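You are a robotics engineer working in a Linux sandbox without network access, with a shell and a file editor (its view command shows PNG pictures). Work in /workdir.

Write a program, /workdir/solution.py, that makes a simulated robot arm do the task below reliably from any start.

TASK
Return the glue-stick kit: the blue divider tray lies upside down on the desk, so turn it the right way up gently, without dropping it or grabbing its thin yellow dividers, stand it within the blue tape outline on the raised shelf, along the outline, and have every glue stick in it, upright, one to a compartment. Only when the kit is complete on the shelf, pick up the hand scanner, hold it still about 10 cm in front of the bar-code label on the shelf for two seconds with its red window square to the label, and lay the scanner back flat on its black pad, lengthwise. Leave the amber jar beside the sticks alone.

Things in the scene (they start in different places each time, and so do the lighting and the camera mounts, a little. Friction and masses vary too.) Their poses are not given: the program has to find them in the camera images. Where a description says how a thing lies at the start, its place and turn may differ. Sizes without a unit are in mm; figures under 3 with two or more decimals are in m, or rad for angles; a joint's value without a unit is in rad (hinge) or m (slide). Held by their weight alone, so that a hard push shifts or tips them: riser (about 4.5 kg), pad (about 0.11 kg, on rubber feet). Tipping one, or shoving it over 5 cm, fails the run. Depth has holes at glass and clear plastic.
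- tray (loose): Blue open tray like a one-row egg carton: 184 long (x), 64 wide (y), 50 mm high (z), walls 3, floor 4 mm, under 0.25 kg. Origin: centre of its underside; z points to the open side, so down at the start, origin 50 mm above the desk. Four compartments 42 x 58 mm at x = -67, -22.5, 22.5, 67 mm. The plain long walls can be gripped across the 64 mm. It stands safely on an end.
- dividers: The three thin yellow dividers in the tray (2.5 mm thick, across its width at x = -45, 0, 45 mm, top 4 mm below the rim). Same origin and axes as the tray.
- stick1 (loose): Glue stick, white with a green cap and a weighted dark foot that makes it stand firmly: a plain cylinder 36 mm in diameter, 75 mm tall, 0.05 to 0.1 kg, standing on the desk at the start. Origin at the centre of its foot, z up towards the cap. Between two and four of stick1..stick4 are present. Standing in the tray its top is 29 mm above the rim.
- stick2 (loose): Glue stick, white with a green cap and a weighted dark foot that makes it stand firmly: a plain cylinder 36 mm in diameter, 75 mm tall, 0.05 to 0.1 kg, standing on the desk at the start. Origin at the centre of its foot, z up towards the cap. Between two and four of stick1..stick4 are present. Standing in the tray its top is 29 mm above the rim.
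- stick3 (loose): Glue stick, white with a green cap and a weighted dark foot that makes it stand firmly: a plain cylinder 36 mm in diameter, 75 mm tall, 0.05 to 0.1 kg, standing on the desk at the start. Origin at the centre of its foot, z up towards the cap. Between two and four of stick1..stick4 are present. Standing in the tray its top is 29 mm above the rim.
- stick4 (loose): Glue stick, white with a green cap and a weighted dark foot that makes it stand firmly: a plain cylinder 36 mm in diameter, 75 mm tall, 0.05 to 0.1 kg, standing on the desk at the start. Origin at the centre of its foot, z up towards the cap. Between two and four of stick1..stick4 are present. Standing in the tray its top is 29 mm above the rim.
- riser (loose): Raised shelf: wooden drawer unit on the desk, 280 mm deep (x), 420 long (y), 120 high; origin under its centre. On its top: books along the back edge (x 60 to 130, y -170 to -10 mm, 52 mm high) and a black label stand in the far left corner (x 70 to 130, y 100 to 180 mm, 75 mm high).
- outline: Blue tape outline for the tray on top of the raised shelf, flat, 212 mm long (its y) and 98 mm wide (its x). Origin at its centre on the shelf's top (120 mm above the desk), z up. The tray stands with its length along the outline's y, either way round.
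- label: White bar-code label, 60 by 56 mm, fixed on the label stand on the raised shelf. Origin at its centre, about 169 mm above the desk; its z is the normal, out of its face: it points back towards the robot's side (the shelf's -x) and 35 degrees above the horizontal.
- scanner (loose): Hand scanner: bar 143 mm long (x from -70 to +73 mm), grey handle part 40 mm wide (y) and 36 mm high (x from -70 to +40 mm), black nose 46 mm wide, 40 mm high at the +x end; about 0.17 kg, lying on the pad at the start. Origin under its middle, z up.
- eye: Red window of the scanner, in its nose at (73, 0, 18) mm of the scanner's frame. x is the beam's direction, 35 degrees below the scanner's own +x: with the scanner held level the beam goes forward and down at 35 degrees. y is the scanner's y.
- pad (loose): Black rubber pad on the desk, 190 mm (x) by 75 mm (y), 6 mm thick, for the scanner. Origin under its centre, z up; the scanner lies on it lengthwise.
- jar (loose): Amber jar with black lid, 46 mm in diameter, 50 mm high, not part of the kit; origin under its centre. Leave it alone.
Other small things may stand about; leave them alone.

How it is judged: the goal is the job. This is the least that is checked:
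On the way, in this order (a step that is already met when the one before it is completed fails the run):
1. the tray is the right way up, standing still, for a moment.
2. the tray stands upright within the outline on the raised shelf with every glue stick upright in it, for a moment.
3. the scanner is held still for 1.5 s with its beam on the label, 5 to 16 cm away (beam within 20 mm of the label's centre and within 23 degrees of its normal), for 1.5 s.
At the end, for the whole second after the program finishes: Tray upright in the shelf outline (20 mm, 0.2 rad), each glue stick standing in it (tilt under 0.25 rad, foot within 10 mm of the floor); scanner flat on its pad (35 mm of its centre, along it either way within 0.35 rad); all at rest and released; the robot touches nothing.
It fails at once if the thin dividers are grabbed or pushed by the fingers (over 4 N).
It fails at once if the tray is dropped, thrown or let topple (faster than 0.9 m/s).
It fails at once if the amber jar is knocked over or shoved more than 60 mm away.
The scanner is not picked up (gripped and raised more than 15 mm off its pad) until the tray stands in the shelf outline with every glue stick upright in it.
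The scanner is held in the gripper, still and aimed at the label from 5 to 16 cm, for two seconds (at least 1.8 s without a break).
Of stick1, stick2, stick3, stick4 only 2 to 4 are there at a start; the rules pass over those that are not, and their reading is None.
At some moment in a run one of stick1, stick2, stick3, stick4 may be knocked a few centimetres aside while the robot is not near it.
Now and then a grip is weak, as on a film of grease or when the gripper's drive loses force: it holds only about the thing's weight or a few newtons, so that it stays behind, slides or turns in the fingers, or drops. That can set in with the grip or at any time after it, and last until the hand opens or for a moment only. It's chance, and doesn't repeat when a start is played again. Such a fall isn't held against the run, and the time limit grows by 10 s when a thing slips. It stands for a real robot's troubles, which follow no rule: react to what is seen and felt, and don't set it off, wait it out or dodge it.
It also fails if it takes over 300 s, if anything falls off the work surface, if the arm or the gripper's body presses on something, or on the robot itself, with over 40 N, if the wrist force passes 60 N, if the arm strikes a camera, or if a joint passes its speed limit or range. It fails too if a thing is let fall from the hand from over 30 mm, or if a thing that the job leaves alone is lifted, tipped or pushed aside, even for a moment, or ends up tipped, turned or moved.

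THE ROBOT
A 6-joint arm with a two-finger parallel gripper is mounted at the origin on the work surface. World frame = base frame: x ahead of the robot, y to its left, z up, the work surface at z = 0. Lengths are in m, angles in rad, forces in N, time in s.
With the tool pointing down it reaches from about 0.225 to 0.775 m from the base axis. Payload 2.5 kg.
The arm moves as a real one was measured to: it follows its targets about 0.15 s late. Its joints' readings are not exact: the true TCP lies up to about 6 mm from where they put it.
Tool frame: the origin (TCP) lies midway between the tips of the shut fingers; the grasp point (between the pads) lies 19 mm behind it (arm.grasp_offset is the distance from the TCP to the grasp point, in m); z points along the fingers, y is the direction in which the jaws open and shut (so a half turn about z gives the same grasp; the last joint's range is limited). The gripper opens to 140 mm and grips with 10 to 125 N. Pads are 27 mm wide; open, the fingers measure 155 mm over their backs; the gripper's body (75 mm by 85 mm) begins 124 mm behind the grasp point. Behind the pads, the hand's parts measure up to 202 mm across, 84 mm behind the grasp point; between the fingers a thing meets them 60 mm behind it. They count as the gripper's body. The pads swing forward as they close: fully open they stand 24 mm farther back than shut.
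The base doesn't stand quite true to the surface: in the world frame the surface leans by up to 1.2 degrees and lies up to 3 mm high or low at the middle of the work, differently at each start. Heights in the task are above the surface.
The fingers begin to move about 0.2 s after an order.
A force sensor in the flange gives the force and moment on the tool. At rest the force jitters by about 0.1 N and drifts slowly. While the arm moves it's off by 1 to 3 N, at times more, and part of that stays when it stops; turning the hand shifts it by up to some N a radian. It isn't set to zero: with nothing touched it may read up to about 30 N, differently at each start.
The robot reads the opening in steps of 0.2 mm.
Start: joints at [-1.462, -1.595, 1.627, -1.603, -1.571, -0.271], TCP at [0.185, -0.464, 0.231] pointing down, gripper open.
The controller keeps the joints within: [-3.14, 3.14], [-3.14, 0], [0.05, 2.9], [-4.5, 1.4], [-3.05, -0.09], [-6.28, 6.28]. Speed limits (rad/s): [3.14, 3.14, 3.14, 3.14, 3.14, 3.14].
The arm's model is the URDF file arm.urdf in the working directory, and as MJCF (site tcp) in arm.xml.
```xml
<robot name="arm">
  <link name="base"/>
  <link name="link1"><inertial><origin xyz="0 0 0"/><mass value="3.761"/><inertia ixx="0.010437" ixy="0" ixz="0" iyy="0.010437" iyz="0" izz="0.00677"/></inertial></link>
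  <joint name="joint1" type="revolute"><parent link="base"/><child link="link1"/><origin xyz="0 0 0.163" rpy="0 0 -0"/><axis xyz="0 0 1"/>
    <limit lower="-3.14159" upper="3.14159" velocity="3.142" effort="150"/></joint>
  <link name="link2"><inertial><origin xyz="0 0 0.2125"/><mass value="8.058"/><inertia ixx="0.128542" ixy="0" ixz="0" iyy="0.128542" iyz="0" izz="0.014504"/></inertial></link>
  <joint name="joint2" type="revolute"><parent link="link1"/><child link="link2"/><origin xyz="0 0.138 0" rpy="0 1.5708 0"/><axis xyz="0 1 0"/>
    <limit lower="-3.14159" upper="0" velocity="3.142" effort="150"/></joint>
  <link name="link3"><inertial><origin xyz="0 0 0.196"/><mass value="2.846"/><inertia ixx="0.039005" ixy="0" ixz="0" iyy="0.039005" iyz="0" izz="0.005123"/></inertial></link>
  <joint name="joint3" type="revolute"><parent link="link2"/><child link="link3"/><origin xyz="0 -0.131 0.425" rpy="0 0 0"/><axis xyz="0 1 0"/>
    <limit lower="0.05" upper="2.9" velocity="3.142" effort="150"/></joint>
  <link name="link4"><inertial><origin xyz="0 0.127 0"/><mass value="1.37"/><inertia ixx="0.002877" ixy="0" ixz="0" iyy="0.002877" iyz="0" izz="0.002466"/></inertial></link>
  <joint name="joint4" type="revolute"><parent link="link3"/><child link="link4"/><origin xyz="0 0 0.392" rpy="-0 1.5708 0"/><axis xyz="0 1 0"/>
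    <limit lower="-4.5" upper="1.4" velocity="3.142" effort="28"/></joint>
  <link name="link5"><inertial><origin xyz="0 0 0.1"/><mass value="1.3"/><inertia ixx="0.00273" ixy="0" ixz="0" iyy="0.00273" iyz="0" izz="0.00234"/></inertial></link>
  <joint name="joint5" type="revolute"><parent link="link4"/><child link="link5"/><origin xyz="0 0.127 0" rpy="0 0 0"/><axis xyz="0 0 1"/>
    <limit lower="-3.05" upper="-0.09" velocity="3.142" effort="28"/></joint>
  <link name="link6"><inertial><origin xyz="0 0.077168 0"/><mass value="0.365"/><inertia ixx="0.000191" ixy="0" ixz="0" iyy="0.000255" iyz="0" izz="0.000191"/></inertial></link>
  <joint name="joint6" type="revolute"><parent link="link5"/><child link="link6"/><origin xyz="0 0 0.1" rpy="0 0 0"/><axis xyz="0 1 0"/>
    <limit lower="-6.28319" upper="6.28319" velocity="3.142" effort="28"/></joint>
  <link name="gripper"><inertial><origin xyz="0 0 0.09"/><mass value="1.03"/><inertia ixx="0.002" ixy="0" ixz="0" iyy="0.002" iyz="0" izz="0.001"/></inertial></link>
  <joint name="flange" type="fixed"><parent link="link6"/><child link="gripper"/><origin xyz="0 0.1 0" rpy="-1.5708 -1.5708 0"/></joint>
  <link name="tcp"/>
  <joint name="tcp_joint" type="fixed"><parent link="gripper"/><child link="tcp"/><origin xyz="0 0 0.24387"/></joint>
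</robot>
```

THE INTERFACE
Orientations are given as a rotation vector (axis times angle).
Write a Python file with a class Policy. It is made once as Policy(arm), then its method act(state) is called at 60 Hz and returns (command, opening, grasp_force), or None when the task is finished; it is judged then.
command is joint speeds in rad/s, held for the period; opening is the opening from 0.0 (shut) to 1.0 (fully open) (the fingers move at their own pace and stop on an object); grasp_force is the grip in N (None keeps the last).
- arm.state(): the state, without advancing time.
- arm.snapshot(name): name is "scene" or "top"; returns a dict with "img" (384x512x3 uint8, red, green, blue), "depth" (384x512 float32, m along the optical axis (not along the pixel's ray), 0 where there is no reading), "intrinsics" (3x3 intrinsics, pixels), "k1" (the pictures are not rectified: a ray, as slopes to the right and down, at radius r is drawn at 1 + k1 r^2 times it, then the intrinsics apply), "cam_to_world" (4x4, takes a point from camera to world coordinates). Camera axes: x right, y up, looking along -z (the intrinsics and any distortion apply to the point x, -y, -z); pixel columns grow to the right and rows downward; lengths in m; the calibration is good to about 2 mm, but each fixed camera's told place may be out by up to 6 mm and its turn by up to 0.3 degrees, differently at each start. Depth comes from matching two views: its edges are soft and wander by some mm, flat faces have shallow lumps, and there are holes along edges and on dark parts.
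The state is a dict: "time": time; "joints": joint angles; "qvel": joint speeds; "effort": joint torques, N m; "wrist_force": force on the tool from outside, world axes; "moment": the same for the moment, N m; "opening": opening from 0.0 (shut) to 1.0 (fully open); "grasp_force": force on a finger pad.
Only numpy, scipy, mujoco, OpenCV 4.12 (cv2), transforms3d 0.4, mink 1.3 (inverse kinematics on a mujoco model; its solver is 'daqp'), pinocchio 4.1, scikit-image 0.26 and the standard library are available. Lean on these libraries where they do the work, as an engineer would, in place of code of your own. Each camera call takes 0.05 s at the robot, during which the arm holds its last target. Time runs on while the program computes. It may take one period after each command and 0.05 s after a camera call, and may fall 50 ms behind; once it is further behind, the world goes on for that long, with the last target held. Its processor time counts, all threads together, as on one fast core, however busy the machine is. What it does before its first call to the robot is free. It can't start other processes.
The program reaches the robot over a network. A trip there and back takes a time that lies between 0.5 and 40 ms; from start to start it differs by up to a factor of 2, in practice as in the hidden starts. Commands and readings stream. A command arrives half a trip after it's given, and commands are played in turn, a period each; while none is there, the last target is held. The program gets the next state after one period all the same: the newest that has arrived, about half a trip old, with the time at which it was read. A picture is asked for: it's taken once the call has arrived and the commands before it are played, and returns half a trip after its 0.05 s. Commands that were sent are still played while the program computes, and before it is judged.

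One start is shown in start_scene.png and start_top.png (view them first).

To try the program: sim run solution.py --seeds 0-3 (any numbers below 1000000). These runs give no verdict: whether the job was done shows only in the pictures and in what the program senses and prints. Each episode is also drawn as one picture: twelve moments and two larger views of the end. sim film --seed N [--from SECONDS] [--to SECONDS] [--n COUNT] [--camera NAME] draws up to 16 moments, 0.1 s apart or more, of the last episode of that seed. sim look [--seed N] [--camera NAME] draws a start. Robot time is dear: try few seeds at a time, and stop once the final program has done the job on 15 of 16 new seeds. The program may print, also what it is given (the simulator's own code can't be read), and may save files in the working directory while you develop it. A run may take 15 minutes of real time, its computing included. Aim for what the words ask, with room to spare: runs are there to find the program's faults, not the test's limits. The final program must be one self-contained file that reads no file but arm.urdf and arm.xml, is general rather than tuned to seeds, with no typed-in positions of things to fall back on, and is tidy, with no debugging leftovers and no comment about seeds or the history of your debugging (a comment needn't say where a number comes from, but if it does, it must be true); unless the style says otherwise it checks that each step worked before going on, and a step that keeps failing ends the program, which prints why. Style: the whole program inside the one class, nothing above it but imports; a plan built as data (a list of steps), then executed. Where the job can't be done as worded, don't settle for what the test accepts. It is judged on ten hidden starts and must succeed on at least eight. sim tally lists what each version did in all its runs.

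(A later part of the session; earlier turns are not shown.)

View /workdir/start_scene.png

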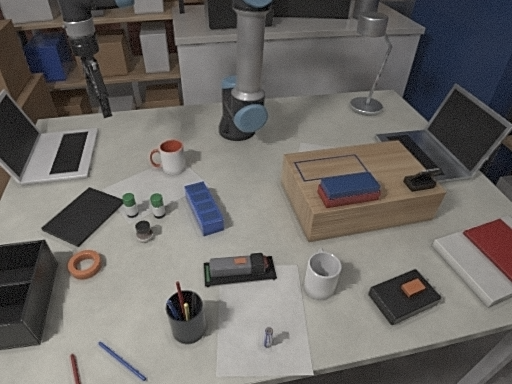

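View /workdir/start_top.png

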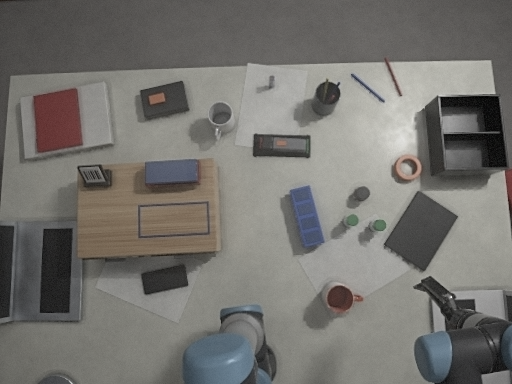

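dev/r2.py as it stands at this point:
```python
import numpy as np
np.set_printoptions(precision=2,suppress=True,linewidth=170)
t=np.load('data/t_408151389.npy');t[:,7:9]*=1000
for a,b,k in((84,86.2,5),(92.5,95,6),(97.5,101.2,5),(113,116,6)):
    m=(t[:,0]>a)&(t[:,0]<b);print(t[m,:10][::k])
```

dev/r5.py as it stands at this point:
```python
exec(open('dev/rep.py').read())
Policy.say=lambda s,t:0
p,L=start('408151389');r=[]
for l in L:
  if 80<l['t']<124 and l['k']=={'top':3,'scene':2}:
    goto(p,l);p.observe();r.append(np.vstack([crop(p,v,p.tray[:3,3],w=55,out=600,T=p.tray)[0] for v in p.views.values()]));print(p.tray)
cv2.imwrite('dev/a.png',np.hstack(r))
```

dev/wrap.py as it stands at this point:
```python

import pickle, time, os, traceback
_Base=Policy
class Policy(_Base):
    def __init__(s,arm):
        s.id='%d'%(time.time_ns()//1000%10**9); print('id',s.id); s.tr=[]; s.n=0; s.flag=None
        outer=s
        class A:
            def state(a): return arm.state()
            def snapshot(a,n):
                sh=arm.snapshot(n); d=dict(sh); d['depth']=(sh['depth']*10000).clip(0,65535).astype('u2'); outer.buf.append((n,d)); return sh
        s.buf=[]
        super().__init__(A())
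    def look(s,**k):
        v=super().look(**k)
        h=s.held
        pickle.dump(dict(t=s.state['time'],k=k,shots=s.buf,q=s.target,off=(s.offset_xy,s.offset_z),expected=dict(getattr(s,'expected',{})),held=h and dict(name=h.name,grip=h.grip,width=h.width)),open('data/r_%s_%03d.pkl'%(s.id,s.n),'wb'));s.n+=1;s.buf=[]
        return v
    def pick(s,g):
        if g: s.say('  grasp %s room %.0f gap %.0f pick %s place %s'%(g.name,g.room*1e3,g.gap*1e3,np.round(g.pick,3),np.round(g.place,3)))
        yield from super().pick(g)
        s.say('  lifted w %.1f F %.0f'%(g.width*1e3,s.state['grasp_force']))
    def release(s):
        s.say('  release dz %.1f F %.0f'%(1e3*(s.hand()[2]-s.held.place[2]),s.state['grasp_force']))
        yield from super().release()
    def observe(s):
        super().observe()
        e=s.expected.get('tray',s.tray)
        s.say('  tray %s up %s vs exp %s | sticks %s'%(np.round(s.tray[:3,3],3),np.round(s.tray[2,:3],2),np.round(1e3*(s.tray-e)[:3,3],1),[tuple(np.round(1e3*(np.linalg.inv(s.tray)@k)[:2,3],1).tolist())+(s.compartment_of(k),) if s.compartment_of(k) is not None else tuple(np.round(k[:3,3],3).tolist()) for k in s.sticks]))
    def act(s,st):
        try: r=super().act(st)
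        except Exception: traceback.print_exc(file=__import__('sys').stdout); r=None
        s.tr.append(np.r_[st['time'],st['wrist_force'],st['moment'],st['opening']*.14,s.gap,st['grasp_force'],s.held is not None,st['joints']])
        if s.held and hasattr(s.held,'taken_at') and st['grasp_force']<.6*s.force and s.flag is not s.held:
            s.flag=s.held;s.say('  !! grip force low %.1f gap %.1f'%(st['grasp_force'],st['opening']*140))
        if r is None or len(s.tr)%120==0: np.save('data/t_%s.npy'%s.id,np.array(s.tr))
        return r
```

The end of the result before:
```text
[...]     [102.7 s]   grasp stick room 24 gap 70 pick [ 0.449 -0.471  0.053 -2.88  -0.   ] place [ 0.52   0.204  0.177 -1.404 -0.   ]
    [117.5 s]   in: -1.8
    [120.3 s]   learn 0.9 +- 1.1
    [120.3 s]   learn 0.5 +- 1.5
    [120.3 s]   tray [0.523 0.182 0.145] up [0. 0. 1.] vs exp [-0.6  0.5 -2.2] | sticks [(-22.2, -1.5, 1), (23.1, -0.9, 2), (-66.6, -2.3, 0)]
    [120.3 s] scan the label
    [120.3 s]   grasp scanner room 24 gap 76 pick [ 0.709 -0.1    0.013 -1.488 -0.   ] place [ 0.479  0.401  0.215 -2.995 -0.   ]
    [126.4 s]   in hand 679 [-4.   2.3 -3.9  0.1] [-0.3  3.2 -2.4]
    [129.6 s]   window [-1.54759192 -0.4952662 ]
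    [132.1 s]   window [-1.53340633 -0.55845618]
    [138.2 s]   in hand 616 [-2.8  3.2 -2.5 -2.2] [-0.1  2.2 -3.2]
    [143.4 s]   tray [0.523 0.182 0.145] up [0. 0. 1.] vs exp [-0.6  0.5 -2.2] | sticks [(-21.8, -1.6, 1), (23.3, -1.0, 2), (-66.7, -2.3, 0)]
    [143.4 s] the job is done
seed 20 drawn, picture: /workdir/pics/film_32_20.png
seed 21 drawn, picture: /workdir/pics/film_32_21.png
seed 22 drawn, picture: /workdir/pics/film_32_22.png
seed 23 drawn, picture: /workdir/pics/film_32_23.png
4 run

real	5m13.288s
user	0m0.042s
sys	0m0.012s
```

```bash
cd /workdir; cat > dev/r2.py <<'E'
exec(open('dev/rep.py').read())
Policy.say=lambda s,t:0
for id,a,b in(('897891755',42,44),('897985280',29.5,31.3)):
    t=np.load('data/t_%s.npy'%id);m=(t[:,0]>a)&(t[:,0]<b);print(t[m,9][::5].round(),'\n',(t[m,7][::5]*1e3).round())
for id in '897891755','897985280','897818818':
    p,L=start(id);h=p.terrain[0]
    for n,(x0,x1,y0,y1) in dict(white=(.72,.85,-.03,.1),red=(.12,.28,-.36,-.18),cup=(.76,.92,-.35,-.2)).items():
        print(n,h[int(x0/.004):int(x1/.004),int((y0+.8)/.004):int((y1+.8)/.004)].max().round(3),end=' ')
    print()
    if id=='897985280':
        g=p.choose_grasp('tray',p.tray,p.resting_poses('tray',(0,0,-1),p.terrain),.1);print(g.room,g.gap,g.pick)
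        cv2.imwrite('dev/a.png',np.hstack([cv2.resize(cv2.applyColorMap((h[::-1,::-1]*1200).clip(0,255).astype('u1'),cv2.COLORMAP_TURBO),None,fx=2.5,fy=2.5,interpolation=0)[:600],draw(p,box=(60,260,120,420))]))
E
python3 dev/r2.py
```

View /workdir/dev/a.png

```bash
cd /workdir; cat solution.py | sed -n 1,560p
```

```text
[ 0.  0.  0.  0.  0.  0.  0.  4. 45. 48. 39. 25. 25. 25. 25. 25. 25.  0.  0.  0.  0.  0.  0.  0.] 
 [98. 98. 94. 88. 83. 77. 71. 65. 64. 63. 63. 63. 63. 63. 63. 63. 63. 66. 72. 78. 84. 89. 95. 98.]
[ 0.  0.  0.  0. 26. 45. 45. 20. 11. 11. 11. 11. 11. 49.  0.  0.  0.  0.  0.  0.  0.  0.] 
 [86. 80. 74. 69. 64. 63. 63. 64. 64. 64. 64. 64. 64. 63. 69. 75. 80. 86. 92. 97. 98. 98.]
white 0.075 red 0.081 cup 0.102 
white 0.074 red 0.077 cup 0.101 
0.012 0.098 [ 0.5105 -0.1613  0.0044  0.3685 -0.    ]
white 0.076 red 0.081 cup 0.11
```

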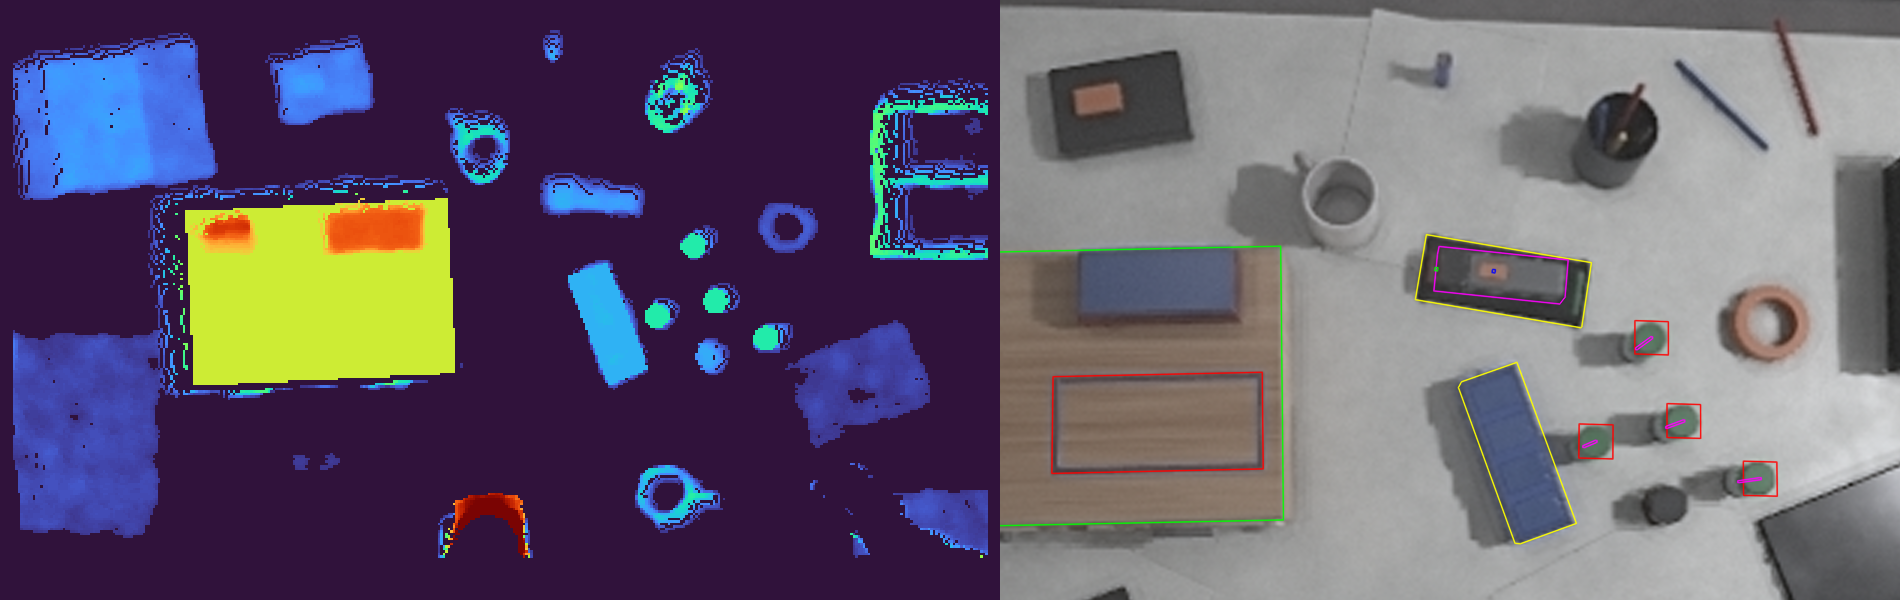

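```text
from collections import deque
from functools import partial
from itertools import product
from types import SimpleNamespace

import cv2
import mink
import mujoco
import numpy as np
from scipy import ndimage, optimize, special
from scipy.spatial import ConvexHull
from scipy.spatial.transform import Rotation


class Policy:
    """Returns the glue-stick kit to the shelf and scans the shelf's label.

    The tray is carried to the clear top of the shelf, turned over there in two quarter
    turns (it stands on an end in between), set into the outline and then filled.

    All poses are in the desk frame: the base frame levelled so that the desk is z = 0.
    A thing's pose is a 4x4 matrix at its centre, x along its length (to a stick's cap, to
    the scanner's nose). A hand pose is (x, y, z, yaw, lean), the lean being about the
    jaws' axis. Actions are generators that yield one joint target per period.
    """

    class Setback(Exception):
        """An attempt went wrong; the scene has to be looked at again."""

    class Bump(Setback):
        """The thing in the hand has struck something."""

    RATE = 60
    SIZE = {"tray": np.array([0.184, 0.064, 0.050]),
            "stick": np.array([0.075, 0.036, 0.036]),
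            "scanner": np.array([0.143, 0.042, 0.038]),
            "shelf": np.array([0.280, 0.420, 0.120]),
            "outline": np.array([0.098, 0.212, 0.0]),
            "pad": np.array([0.190, 0.075, 0.006])}
    GRIP_FORCE = {"tray": 45.0, "stick": 25.0, "scanner": 45.0}
    SHELF_TOP = 0.120
    COMPARTMENTS = (-0.067, -0.0225, 0.0225, 0.067)
    DIVIDERS = (-0.045, 0.0, 0.045)
    TRAY_FLOOR = 0.004
    CAP_LENGTH = 0.022
    END_HOLD = 0.021                         # length of a standing thing between the pads
    EYE = np.array([0.0715, 0.0, -0.001])    # the window, from the scanner's centre
    WINDOW = np.array([0.0715, 0.0, 0.003])  # the part of it that shows from above
    BUTTON = np.array([0.009, 0.0, 0.018])   # the orange button on the scanner's back
    BEAM_DIP = np.radians(35)
    LABEL_HEIGHT = 0.169
    SCAN_DISTANCE, SCAN_TIME = 0.10, 2.4

    STROKE, PAD_WIDTH = 0.140, 0.027
    PARK = np.array([0.25, -0.05, 0.37])     # hand position that hides nothing from the cameras
    MAX_LEAN = np.radians(62)
    FAST, CARRY, NEAR, CREEP = 0.50, 0.30, 0.05, 0.008    # hand speeds, m/s
    BUMP = 14.0                              # sudden force that stops a carry, N
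    MAP_ORIGIN, MAP_SHAPE, CELL = np.array([0.0, -0.8]), (250, 400), 0.004

    # ------------------------------------------------------------------ plan and execution

    def __init__(self, arm):
        self.arm = arm
        model = mujoco.MjModel.from_xml_path("arm.xml")
        self.kinematics = mink.Configuration(model)
        self.tcp_task = mink.FrameTask("tcp", "site", position_cost=1.0, orientation_cost=0.3)
        self.joint_limits = [mink.ConfigurationLimit(model)]

        self.state = arm.state()
        self.target = np.array(self.state["joints"])
        self.gap, self.force = self.STROKE, 20.0
        self.held = None
        self.last_move = None
        self.pad = None
        self.scanned = False

        # Where the joints put a point minus where the cameras see it: a linear function of
        # the place for x and y (with its covariance), and a constant for z.
        self.offset_xy = np.zeros(8)
        self.offset_cov = np.diag(np.tile([0.006, 0.002, 0.002, 0.001], 2) ** 2)
        self.offset_z = None
        self.program = self.run()

    def act(self, state):
        self.state = state
        target = next(self.program, None)
        if target is None:
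            return None
        speeds, self.target = (target - self.target) * self.RATE, target
        return speeds, self.gap / self.STROKE, self.force

    def make_plan(self):
        """The steps as (name, action, test that it is done, attempts allowed)."""
        plan = [("feel the shelf's height", self.feel_shelf, lambda: self.offset_z is not None, 2),
                ("carry the tray to the shelf", self.tray_to_shelf, self.tray_is_on_shelf, 5),
                ("turn the tray upright", lambda: self.turn_over("tray", self.tray),
                 lambda: self.is_upright(self.tray), 7),
                ("stand the tray in the outline", self.tray_to_outline, self.tray_is_in_outline, 4)]
        plan += [(f"put stick {n} in the tray", self.load_stick, partial(self.tray_holds, n), 5)
                 for n in range(1, len(self.sticks) + 1)]
        plan += [("turn the scanner face up", lambda: self.turn_over("scanner", self.find_scanner()),
                  lambda: self.is_upright(self.find_scanner()), 6),
                 ("scan the label", self.scan_label, lambda: self.scanned, 4),
                 ("lay the scanner on its pad", self.scanner_to_pad, self.scanner_is_on_pad, 4)]
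        return plan

    def run(self):
        """Works on the first step that is not done, and looks again after every attempt."""
        try:
            self.survey()
            plan = self.make_plan()
            attempts = dict.fromkeys((step[0] for step in plan), 0)
            while step := next((step for step in plan if not step[2]()), None):
                name, action, _, allowed = step
                if attempts[name] == allowed:
                    raise self.Setback(f"could not {name} in {allowed} attempts")
                attempts[name] += 1
                self.say(name)
                try:
                    yield from action()
                except self.Setback as setback:
                    self.say(f"setback: {setback}")
                    yield from self.let_go_safely()
                yield from self.travel(np.r_[self.PARK, self.hand()[3], 0.0], self.FAST)
                yield from self.settle()
                self.observe()
            self.say("the job is done")
        except self.Setback as setback:
            self.say(f"stopping: {setback}")

    def say(self, text):
        print(f"[{self.state['time']:5.1f} s] {text}")

    # ------------------------------------------------------------------ tests of the steps

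    @staticmethod
    def is_upright(pose):
        return pose[2, 2] > 0.98

    def tray_is_on_shelf(self):
        return self.level_at(self.tray[:3, 3]) > 0 and abs(self.tray[2, :3]).max() > 0.98

    def tray_is_in_outline(self):
        off = np.linalg.inv(self.outline) @ self.tray
        return abs(off[0, 3]) < 0.009 and abs(off[1, 3]) < 0.010 and abs(off[0, 0]) < 0.07

    def compartment_of(self, stick):
        """Index of the compartment the stick stands in, or None."""
        off = np.linalg.inv(self.tray) @ stick
        foot = off[2, 3] - self.SIZE["stick"][0] / 2 + self.SIZE["tray"][2] / 2
        if off[2, 0] > 0.98 and abs(off[1, 3]) < 0.015 and foot < self.TRAY_FLOOR + 0.010:
            return next((i for i, x in enumerate(self.COMPARTMENTS)
                         if abs(off[0, 3] - x) < 0.010), None)
        return None

    def tray_holds(self, count):
        return len({self.compartment_of(stick) for stick in self.sticks} - {None}) >= count

    def scanner_is_on_pad(self):
        off = np.linalg.inv(self.pad) @ self.find_scanner()
        return abs(off[0, 3]) < 0.018 and abs(off[1, 3]) < 0.014 and abs(off[1, 0]) < 0.17

    # ------------------------------------------------------------------ the steps' actions

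    def feel_shelf(self):
        """Touches the shelf with the shut fingers, to tie the arm's height to the cameras'."""
        self.gap = 0.0
        x, y, _ = self.turning_place("tray", self.terrain)
        yield from self.travel([x, y, self.SHELF_TOP + 0.02, self.hand()[3], 0.0], self.FAST)
        yield from self.settle()
        if (yield from self.lower_to(self.SHELF_TOP - 0.02, self.CREEP)):
            self.offset_z = self.halt_height - self.SHELF_TOP

    def tray_to_shelf(self):
        terrain = self.make_terrain(without=("tray", self.tray))
        goals = self.resting_poses("tray", self.nearest_up(self.tray), terrain, square=True)
        yield from self.transfer("tray", self.tray, goals)

    def turn_over(self, name, pose):
        """One move towards upright: on to an end, or from the end on to the underside."""
        up = self.nearest_up(pose)
        if name != "stick" and (up[0] or up[2] > 0):
            ups = [(0, 0, 1)]
        else:
            ups = [(1, 0, 0), (-1, 0, 0)] if name == "tray" else [(1, 0, 0)]
        terrain = self.make_terrain(without=(name, pose))
        turned = [goal for u in ups for goal in self.resting_poses(name, u, terrain)]
        just_moved = self.resting_poses(name, up, terrain, square=True)
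        yield from self.pick(self.choose_grasp(name, pose, turned)
                             or self.choose_grasp(name, pose, just_moved))
        yield from self.place()

    def tray_to_outline(self):
        """Gives the tray a half turn on the way, which shows where the hand's axis really is."""
        goals = [self.outline @ self.frame([0, 0, self.SIZE["tray"][2] / 2], yaw)
                 for yaw in (-np.pi / 2, np.pi / 2)]
        goal = min(goals, key=lambda g: g[:3, 0] @ self.tray[:3, 0])
        yield from self.transfer("tray", self.tray, [goal])

    def load_stick(self):
        places = [self.compartment_of(stick) for stick in self.sticks]
        loose = [stick for stick, place in zip(self.sticks, places) if place is None]
        if not loose:
            raise self.Setback("a stick is out of sight")
        x = next(x for i, x in enumerate(self.COMPARTMENTS) if i not in places)
        z = self.TRAY_FLOOR + (self.SIZE["stick"][0] - self.SIZE["tray"][2]) / 2
        goals = [self.tray @ self.frame([x, 0, z], yaw, -np.pi / 2) for yaw in (0, np.pi)]
        grasps = [self.choose_grasp("stick", stick, goals, max_lean=0.1)
                  for stick in loose if stick[2, 0] > 0.98]
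        fallen = [stick for stick in loose if stick[2, 0] <= 0.98]
        in_the_way = [s for s in fallen if np.linalg.norm(s[:2, 3] - self.tray[:2, 3]) < 0.12]
        if fallen and (in_the_way or not any(grasps)):
            yield from self.turn_over("stick", (in_the_way or fallen)[0])
            return
        yield from self.pick(min(filter(None, grasps), key=lambda g: g.cost, default=None))
        yield from self.insert()

    def scan_label(self):
        """Holds the scanner level before the label, then lays it back on its pad."""
        scanner, aim = self.find_scanner(), self.label.copy()
        beam = aim[:3, :3] @ [np.cos(self.BEAM_DIP), 0, -np.sin(self.BEAM_DIP)]
        aim[:3, 3] -= self.SCAN_DISTANCE * beam + aim[:3, :3] @ self.EYE
        yield from self.pick(self.choose_grasp("scanner", scanner, [aim]))
        if (yield from self.carry(self.held.place)):
            yield from self.move([self.held.place], self.NEAR)
            yield from self.settle()
            aimed = self.window_shows_at(aim)
            yield from self.wait(self.SCAN_TIME)
            self.scanned = self.window_shows_at(aim) and aimed
        if not self.scanned:
            self.say("the scanner was not seen to stay on the label")
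            self.shifted_in_hand()
        self.held.goal = max(self.pad_poses(), key=lambda goal: goal[:3, 0] @ scanner[:3, 0])
        yield from self.place()

    def scanner_to_pad(self):
        yield from self.transfer("scanner", self.find_scanner(), self.pad_poses())

    def pad_poses(self):
        z = (self.SIZE["pad"][2] + self.SIZE["scanner"][2]) / 2
        return [self.pad @ self.frame([0, 0, z], yaw) for yaw in (0, np.pi)]

    def turning_place(self, name, terrain):
        """The first spot on the shelf with room for the thing to lie along the shelf."""
        rows = (-0.02, -0.08, 0.04) if name == "tray" else (0.11, 0.15, 0.07)
        spots = [self.shelf @ self.frame([x, y, 0], np.pi / 2)
                 for x in (-0.055, -0.005, -0.095) for y in rows]
        footprint = self.edge_points(name)
        free = (spot for spot in spots
                if terrain[4][self.cells(self.apply(spot, footprint))].max() < self.SHELF_TOP + 0.02)
        return next(free, spots[0])[:3, 3]

    def resting_poses(self, name, up, terrain, square=False):
        """Poses on the turning place with the thing's axis `up` vertical, square to the shelf."""
        up = np.array(up, float)
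        level = np.array([0.0, 1.0, 0.0]) if up[0] else np.cross([1.0, 0.0, 0.0], up)
        attitude = np.eye(4)
        attitude[:3, :3] = [level, np.cross(up, level), up]
        centre = self.turning_place(name, terrain) + [0, 0, abs(up) @ self.SIZE[name] / 2]
        turns = range(4) if up[0] and not square else (0, 2)
        return [self.frame(centre, self.yaw_of(self.shelf) + k * np.pi / 2) @ attitude
                for k in turns]

    # ------------------------------------------------------------------ picking and placing

    def grips(self, name):
        """Ways to hold a thing: (the hand's pose in the thing's frame, width, cost)."""
        length, *section = self.SIZE[name]

        def grip(turn, spot, angle, width, depth):
            """The jaws along `turn`'s y; the hand comes in at an angle to its x, past the spot."""
            return (turn @ self.frame(spot, 0, np.pi / 2 - angle, np.pi)
                    @ self.frame([0, 0, depth + self.pad_retreat(width)]))

        for roll in (0, 2) if name == "stick" else range(4):
            turn = self.frame([0, 0, 0], roll=roll * np.pi / 2)
            width, height = section[roll % 2], section[1 - roll % 2]
            cost = 2.0 if name == "tray" and roll % 2 else 0.0
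            for end, aside in product((1, -1), (0.0, -0.005, 0.005)):
                spot = [end * (length / 2 - self.END_HOLD), 0, aside]
                yield grip(turn, spot, np.arccos(end), width, 0.0), width, cost + 200 * abs(aside)
            for side, x in product((1, -1), (0.0, -0.03, 0.03) if name == "tray" else (0.0,)):
                depth = height / 2 - 0.008
                yield grip(turn, [x, 0, 0], side * np.pi / 2, width, depth), width, cost + 15 * abs(x)
            for angle in np.pi / 4 * np.array([1, 3, 5, 7]):
                spot = [np.sign(np.cos(angle)) * max(length / 2 - 0.045, 0.0), 0, 0]
                depth = (height / 2 - 0.008) * np.sqrt(2) - self.PAD_WIDTH / 2
                yield grip(turn, spot, angle, width, depth), width, cost
        if name == "stick":
            for yaw, aside in product((np.pi / 2, -np.pi / 2), (0.0, -0.011, 0.011)):
                yield (grip(self.frame([0, 0, 0], yaw), [aside, 0, 0], np.pi / 2, length, 0.008),
                       length, 1.0 + 30 * abs(aside))

    def choose_grasp(self, name, pose, goals, max_lean=MAX_LEAN):
        """The best grasp that is clear and within reach both here and at one of the goals."""
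        terrain = self.make_terrain(without=(name, pose))
        poses = [pose]
        if name == "stick" and pose[2, 0] > 0.98:
            poses = [pose @ self.frame([0, 0, 0], roll=a) for a in np.arange(0, np.pi, np.pi / 12)]
        yaw_now, options = self.hand()[3], []
        for start, (grip, width, grip_cost) in product(poses, self.grips(name)):
            pick = self.hand_pose(start @ grip, yaw_now, max_lean)
            if pick is None:
                continue
            places = [(g, self.hand_pose(g @ grip, pick[3], max_lean)) for g in goals]
            places = [(g, place) for g, place in places if place is not None]
            for play in (0.017, 0.011, 0.006) if places else ():
                gap = width + 2 * play
                room = self.clearance(terrain, pick, width, gap)
                for goal, place in places if room >= 0.004 else ():
                    if abs(place[4]) > 0.2 and self.clearance(terrain, place, width, gap) < 0.004:
                        continue
                    cost = (grip_cost - 200 * min(room, play) - 50 * (room + play)
                            + pick[4] ** 2 + place[4] ** 2
                            + 0.1 * (abs(pick[3] - yaw_now) + abs(place[3] - pick[3]))
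                            + self.hand_frame(place)[:3, 2] @ self.shelf[:3, 1])
                    if name == "stick":
                        row = self.offset_row(pick[:3], self.hand_frame(pick)[:2, 0])
                        cost += 500 * np.sqrt(row @ self.offset_cov @ row)
                    options.append(SimpleNamespace(
                        name=name, pose=start, goal=goal, grip=grip, width=width, gap=gap,
                        pick=pick, place=place, cost=cost, room=room, terrain=terrain))
                if room >= play:
                    break
        options.sort(key=lambda option: option.cost)
        return next((o for o in options if all(
            self.reachable(self.backed_off(hand, back))
            for hand in (o.pick, o.place) for back in (0.0, 0.07))), None)

    def transfer(self, name, pose, goals):
        yield from self.pick(self.choose_grasp(name, pose, goals))
        yield from self.place()

    def pick(self, grasp):
        if grasp is None:
            raise self.Setback("no clear grasp")
        self.gap = grasp.gap
        yield from self.travel(self.backed_off(grasp.pick), self.FAST)
        yield from self.move([self.backed_off(grasp.pick)], self.CARRY)
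        yield from self.settle()
        if self.sticks_moved():
            raise self.Setback("a stick has moved")
        if (yield from self.move([grasp.pick], self.NEAR, guard=8.0)):
            yield from self.move([self.backed_off(grasp.pick)], self.NEAR)
            raise self.Setback(f"the fingers met something on the way to the {grasp.name}")
        self.force = self.GRIP_FORCE[grasp.name]
        yield from self.ramp_fingers(grasp.width - 0.014)
        yield from self.wait(0.25)
        gripped = abs(self.finger_gap() - grasp.width) < 0.007
        if not gripped or self.grip_is_weak():
            yield from self.open_and_withdraw(grasp.gap)
            raise self.Setback(f"the fingers got no firm hold of the {grasp.name}")
        grasp.width, grasp.taken_at = self.finger_gap(), self.tcp()
        self.held, self.terrain = grasp, grasp.terrain
        yield from self.move([grasp.pick + [0, 0, 0.026, 0, 0]], 2 * self.NEAR)
        yield from self.settle()
        if self.shifted_in_hand() or self.grip_is_weak():
            yield from self.lower_to(grasp.pick[2] + 0.001, self.NEAR / 2)
            yield from self.release()
            raise self.Setback(f"the {grasp.name} did not come up firmly")

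    def place(self):
        """Sets the held thing down on its goal, or as it hangs if it has turned in the hand."""
        held = self.held
        for attempt in range(4):
            now = self.hand_frame(self.hand()) @ np.linalg.inv(held.grip)
            tipped = now[2, :3] @ held.goal[2, :3] < 0.7
            if (attempt > 1 and tipped) or self.hand_for(held.goal) is None:
                held.goal = max(self.resting_poses(held.name, self.nearest_up(now), self.terrain),
                                key=lambda goal: np.trace(goal[:3, :3].T @ now[:3, :3]))
            hand = self.hand_for(held.goal)
            if hand is None:
                break
            arrived = yield from self.carry(hand)
            yield from self.settle()
            if self.shifted_in_hand() or not arrived:
                continue
            if not ((yield from self.lower_to(hand[2] + 0.009, self.NEAR))
                    or (yield from self.lower_to(hand[2] - 0.015, self.CREEP))):
                break
            if self.halt_height < hand[2] + 0.015:
                yield from self.release()
                return
        raise self.Setback(f"the {held.name} could not be set down as planned")

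    def carry(self, hand):
        """Brings the held thing above its goal; returns False if it ran into something."""
        try:
            yield from self.travel(hand, self.CARRY)
        except self.Bump as bump:
            self.say(str(bump))
            yield from self.move([self.hand() + [0, 0, 0.03, 0, 0]], self.NEAR)
            return False
        return True

    def insert(self):
        """Lowers the held stick into its compartment, feeling to either side if it catches."""
        hand = self.held.place
        rim = hand[2] + self.SIZE["tray"][2] - self.TRAY_FLOOR
        above = np.r_[hand[:2], rim + 0.022, hand[3:]]
        if not (yield from self.carry(above)):
            yield from self.travel(above, self.CARRY)
        for shift in (0.0, 0.0035, -0.0035, 0.007, -0.007, 0.0105, -0.0105):
            above = self.hand()
            above[:2] = hand[:2] + shift * self.tray[:2, 0]
            yield from self.move([above], self.NEAR)
            yield from self.settle()
            for z, speed in ((rim + 0.006, self.NEAR), (rim - 0.009, self.CREEP),
                             (hand[2] + 0.007, self.NEAR), (hand[2] - 0.007, self.CREEP)):
                if z < self.hand()[2] and (yield from self.lower_to(z, speed)):
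                    break
            if self.hand()[2] < rim - 0.018:
                self.say(f"  in: {1000 * (self.hand()[2] - hand[2]):.1f}")
                yield from self.release()
                return
            self.say(f"  caught {1000 * (self.hand()[2] - rim):.1f}")
            yield from self.move([self.hand() + [0, 0, 0.007, 0, 0]], self.NEAR)
        self.held.goal = self.held.pose
        yield from self.place()
        raise self.Setback("the stick would not go into its compartment")

    def release(self):
        held, self.held = self.held, None
        held.left_at, self.last_move = self.tcp(), held
        pose = self.expected[held.name] = self.hand_frame(self.hand()) @ np.linalg.inv(held.grip)
        self.terrain = np.maximum(self.terrain, self.widened(self.heights_of(held.name, pose)))
        yield from self.open_and_withdraw(held.width + 0.022)

    def open_and_withdraw(self, gap):
        yield from self.ramp_fingers(gap)
        clear = self.backed_off(self.hand(), 0.05)
        yield from self.move([clear, np.r_[clear[:2], clear[2] + 0.03, clear[3], 0.0]], self.CARRY)

    def let_go_safely(self):
        """After a setback: sets down what is still in the hand and lifts the hand clear."""
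        if self.held:
            try:
                yield from self.lower_to(0.005, 2 * self.CREEP)
                yield from self.release()
            except self.Setback as setback:
                self.say(f"setback: {setback}")
        self.held = self.last_move = None
        clear = self.hand()
        clear[2] = max(clear[2], min(clear[2] + 0.12, self.PARK[2]))
        yield from self.move([clear], self.CARRY / 2)

    def grip_is_weak(self):
        return self.state["grasp_force"] < 0.6 * self.force

    def hold_is_lost(self):
        return self.held is not None and self.finger_gap() < self.held.width - 0.006

    def check_hold(self):
        if self.hold_is_lost():
            name, self.held = self.held.name, None
            raise self.Setback(f"the {name} slipped from the fingers")

    def shifted_in_hand(self):
        """Looks whether the held thing has slid or turned, and if so corrects the grip's pose."""
        self.check_hold()
        held = self.held
        if held.name == "stick":
            return False
        hand = self.hand_frame(self.hand())

        def slipped(p):
            return hand @ self.frame([p[0], p[3], p[1]], 0, p[2]) @ np.linalg.inv(held.grip)

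        for _ in range(2):
            points, borders = self.seen_in_hand(hand)
            if len(points) < 40:
                raise self.Setback(f"the {held.name} is not to be seen in the hand")
            fits = [self.fit_box(held.name, points, slipped, [0, 0, turn, 0], borders)
                    for turn in (0.0, -0.7, 0.7, -1.4, 1.4)]
            slip, _ = min(fits, key=lambda fit: fit[1] * (1 + 0.3 * abs(fit[0][2])))
            seen = slipped([*slip[:3], 0.0])
            self.say(f"  in hand {len(points)} {np.round(slip * [1000, 1000, 57.3, 1000], 1)} {np.round(1000*(seen-slipped([0]*4))[:3,3],1)}")
            if abs(slip[2]) < 0.11 and np.linalg.norm((seen - slipped([0] * 4))[:3, 3]) < 0.011:
                return False
        self.say(f"the {held.name} has shifted in the hand")
        held.grip, held.taken_at = np.linalg.inv(seen) @ hand, None
        return True

    def hand_for(self, goal):
        """The hand pose that brings the held thing to the goal, or None if there is none."""
        hand = self.hand_pose(goal @ self.held.grip, self.hand()[3])
        return hand if hand is not None and self.reachable(hand) else None

    def learn_offset(self):
        """Compares where the last thing was seen, before and after its move, with the joints.

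        It ends midway between the jaws, and across them it keeps its place in the hand.
        """
        move, self.last_move = self.last_move, None
        if (move is None or move.taken_at is None or move.name == "scanner"
                or max(abs(move.pick[4]), abs(move.place[4])) > 0.1):
            return
        things = [self.tray] if move.name == "tray" else self.sticks
        before, taken, left = move.pose[:3, 3], move.taken_at, move.left_at
        after = min((pose[:3, 3] for pose in things), default=before,
                    key=lambda p: np.linalg.norm(p - left[:3, 3]))

        def in_hand(seen, tcp, axis):
            direction = tcp[:2, axis]
            return self.offset_row(tcp[:3, 3], direction), (tcp[:2, 3] - seen[:2]) @ direction

        (row1, miss1), (row0, miss0) = in_hand(after, left, 0), in_hand(before, taken, 0)
        for row, miss in (in_hand(after, left, 1), (row1 - row0, miss1 - miss0)):
            variance = row @ self.offset_cov @ row + 0.001 ** 2
            surprise = miss - row @ self.offset_xy
            self.say(f"  learn {surprise * 1000:.1f} +- {1000 * variance ** .5:.1f}")
            if surprise ** 2 < 12 * variance:
                gain = self.offset_cov @ row / variance
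                self.offset_xy = self.offset_xy + gain * surprise
                self.offset_cov = self.offset_cov - np.outer(gain, row @ self.offset_cov)

    # ------------------------------------------------------------------ motion

    def travel(self, goal, speed):
        """Moves to the goal, or to just above it, as low as the things on the way allow."""
        start = self.hand()
        length = np.linalg.norm((goal - start) * [1, 1, 1, 0.1, 0.15])
        path = np.linspace(start, goal, int(length / 0.012) + 2)
        body = np.vstack([self.hand_points(self.gap), self.hand_points(self.finger_gap())])
        if self.held:
            load = self.apply(np.linalg.inv(self.held.grip), self.edge_points(self.held.name))
            body = np.vstack([body, load])
        for pose in path:
            points = self.apply(self.hand_frame(pose), body)
            pose[2] += max(0.0, (self.terrain[-1][self.cells(points)] - points[:, 2]).max() + 0.022)
        z = ndimage.grey_dilation(path[:, 2], structure=-0.02 * abs(np.arange(-9.0, 10.0)),
                                  mode="nearest")
        path[:, 2] = np.minimum(np.maximum.accumulate(z), np.maximum.accumulate(z[::-1])[::-1])
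        yield from self.move(path[:1], speed / 2)
        yield from self.move(path[1:], speed)

    def lower_to(self, z, speed):
        """Goes straight down to the height z; returns whether something was touched first."""
        goal = self.hand()
        goal[2] = z
        return (yield from self.move([goal], speed, guard=3.5 if speed < self.NEAR else 6.0))

    def move(self, waypoints, speed, guard=None):
        """Follows straight lines. With a guard (N), stops at a touch and returns True."""
        poses = [self.hand()]
        for waypoint in waypoints:
            steps = int(np.linalg.norm((waypoint - poses[-1]) * [1, 1, 1, 0.1, 0.1]) / 0.015) + 1
            poses += list(np.linspace(poses[-1], waypoint, steps + 1)[1:])
        joints = [self.target]
        for pose in poses[1:]:
            joints.append(self.solve(pose, joints[-1]))
            if joints[-1] is None:
                raise self.Setback("the way leads out of the arm's reach")
        step, joint_step = np.diff(poses, axis=0), abs(np.diff(joints, axis=0))
        if joint_step.max() < 2e-4:
            return False
        durations = np.max([np.linalg.norm(step[:, :3], axis=1) / speed,
                            -step[:, 2] / (self.NEAR if self.held else speed),
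                            abs(step[:, 3]) / (4.5 * speed), abs(step[:, 4]) / (2.5 * speed),
```

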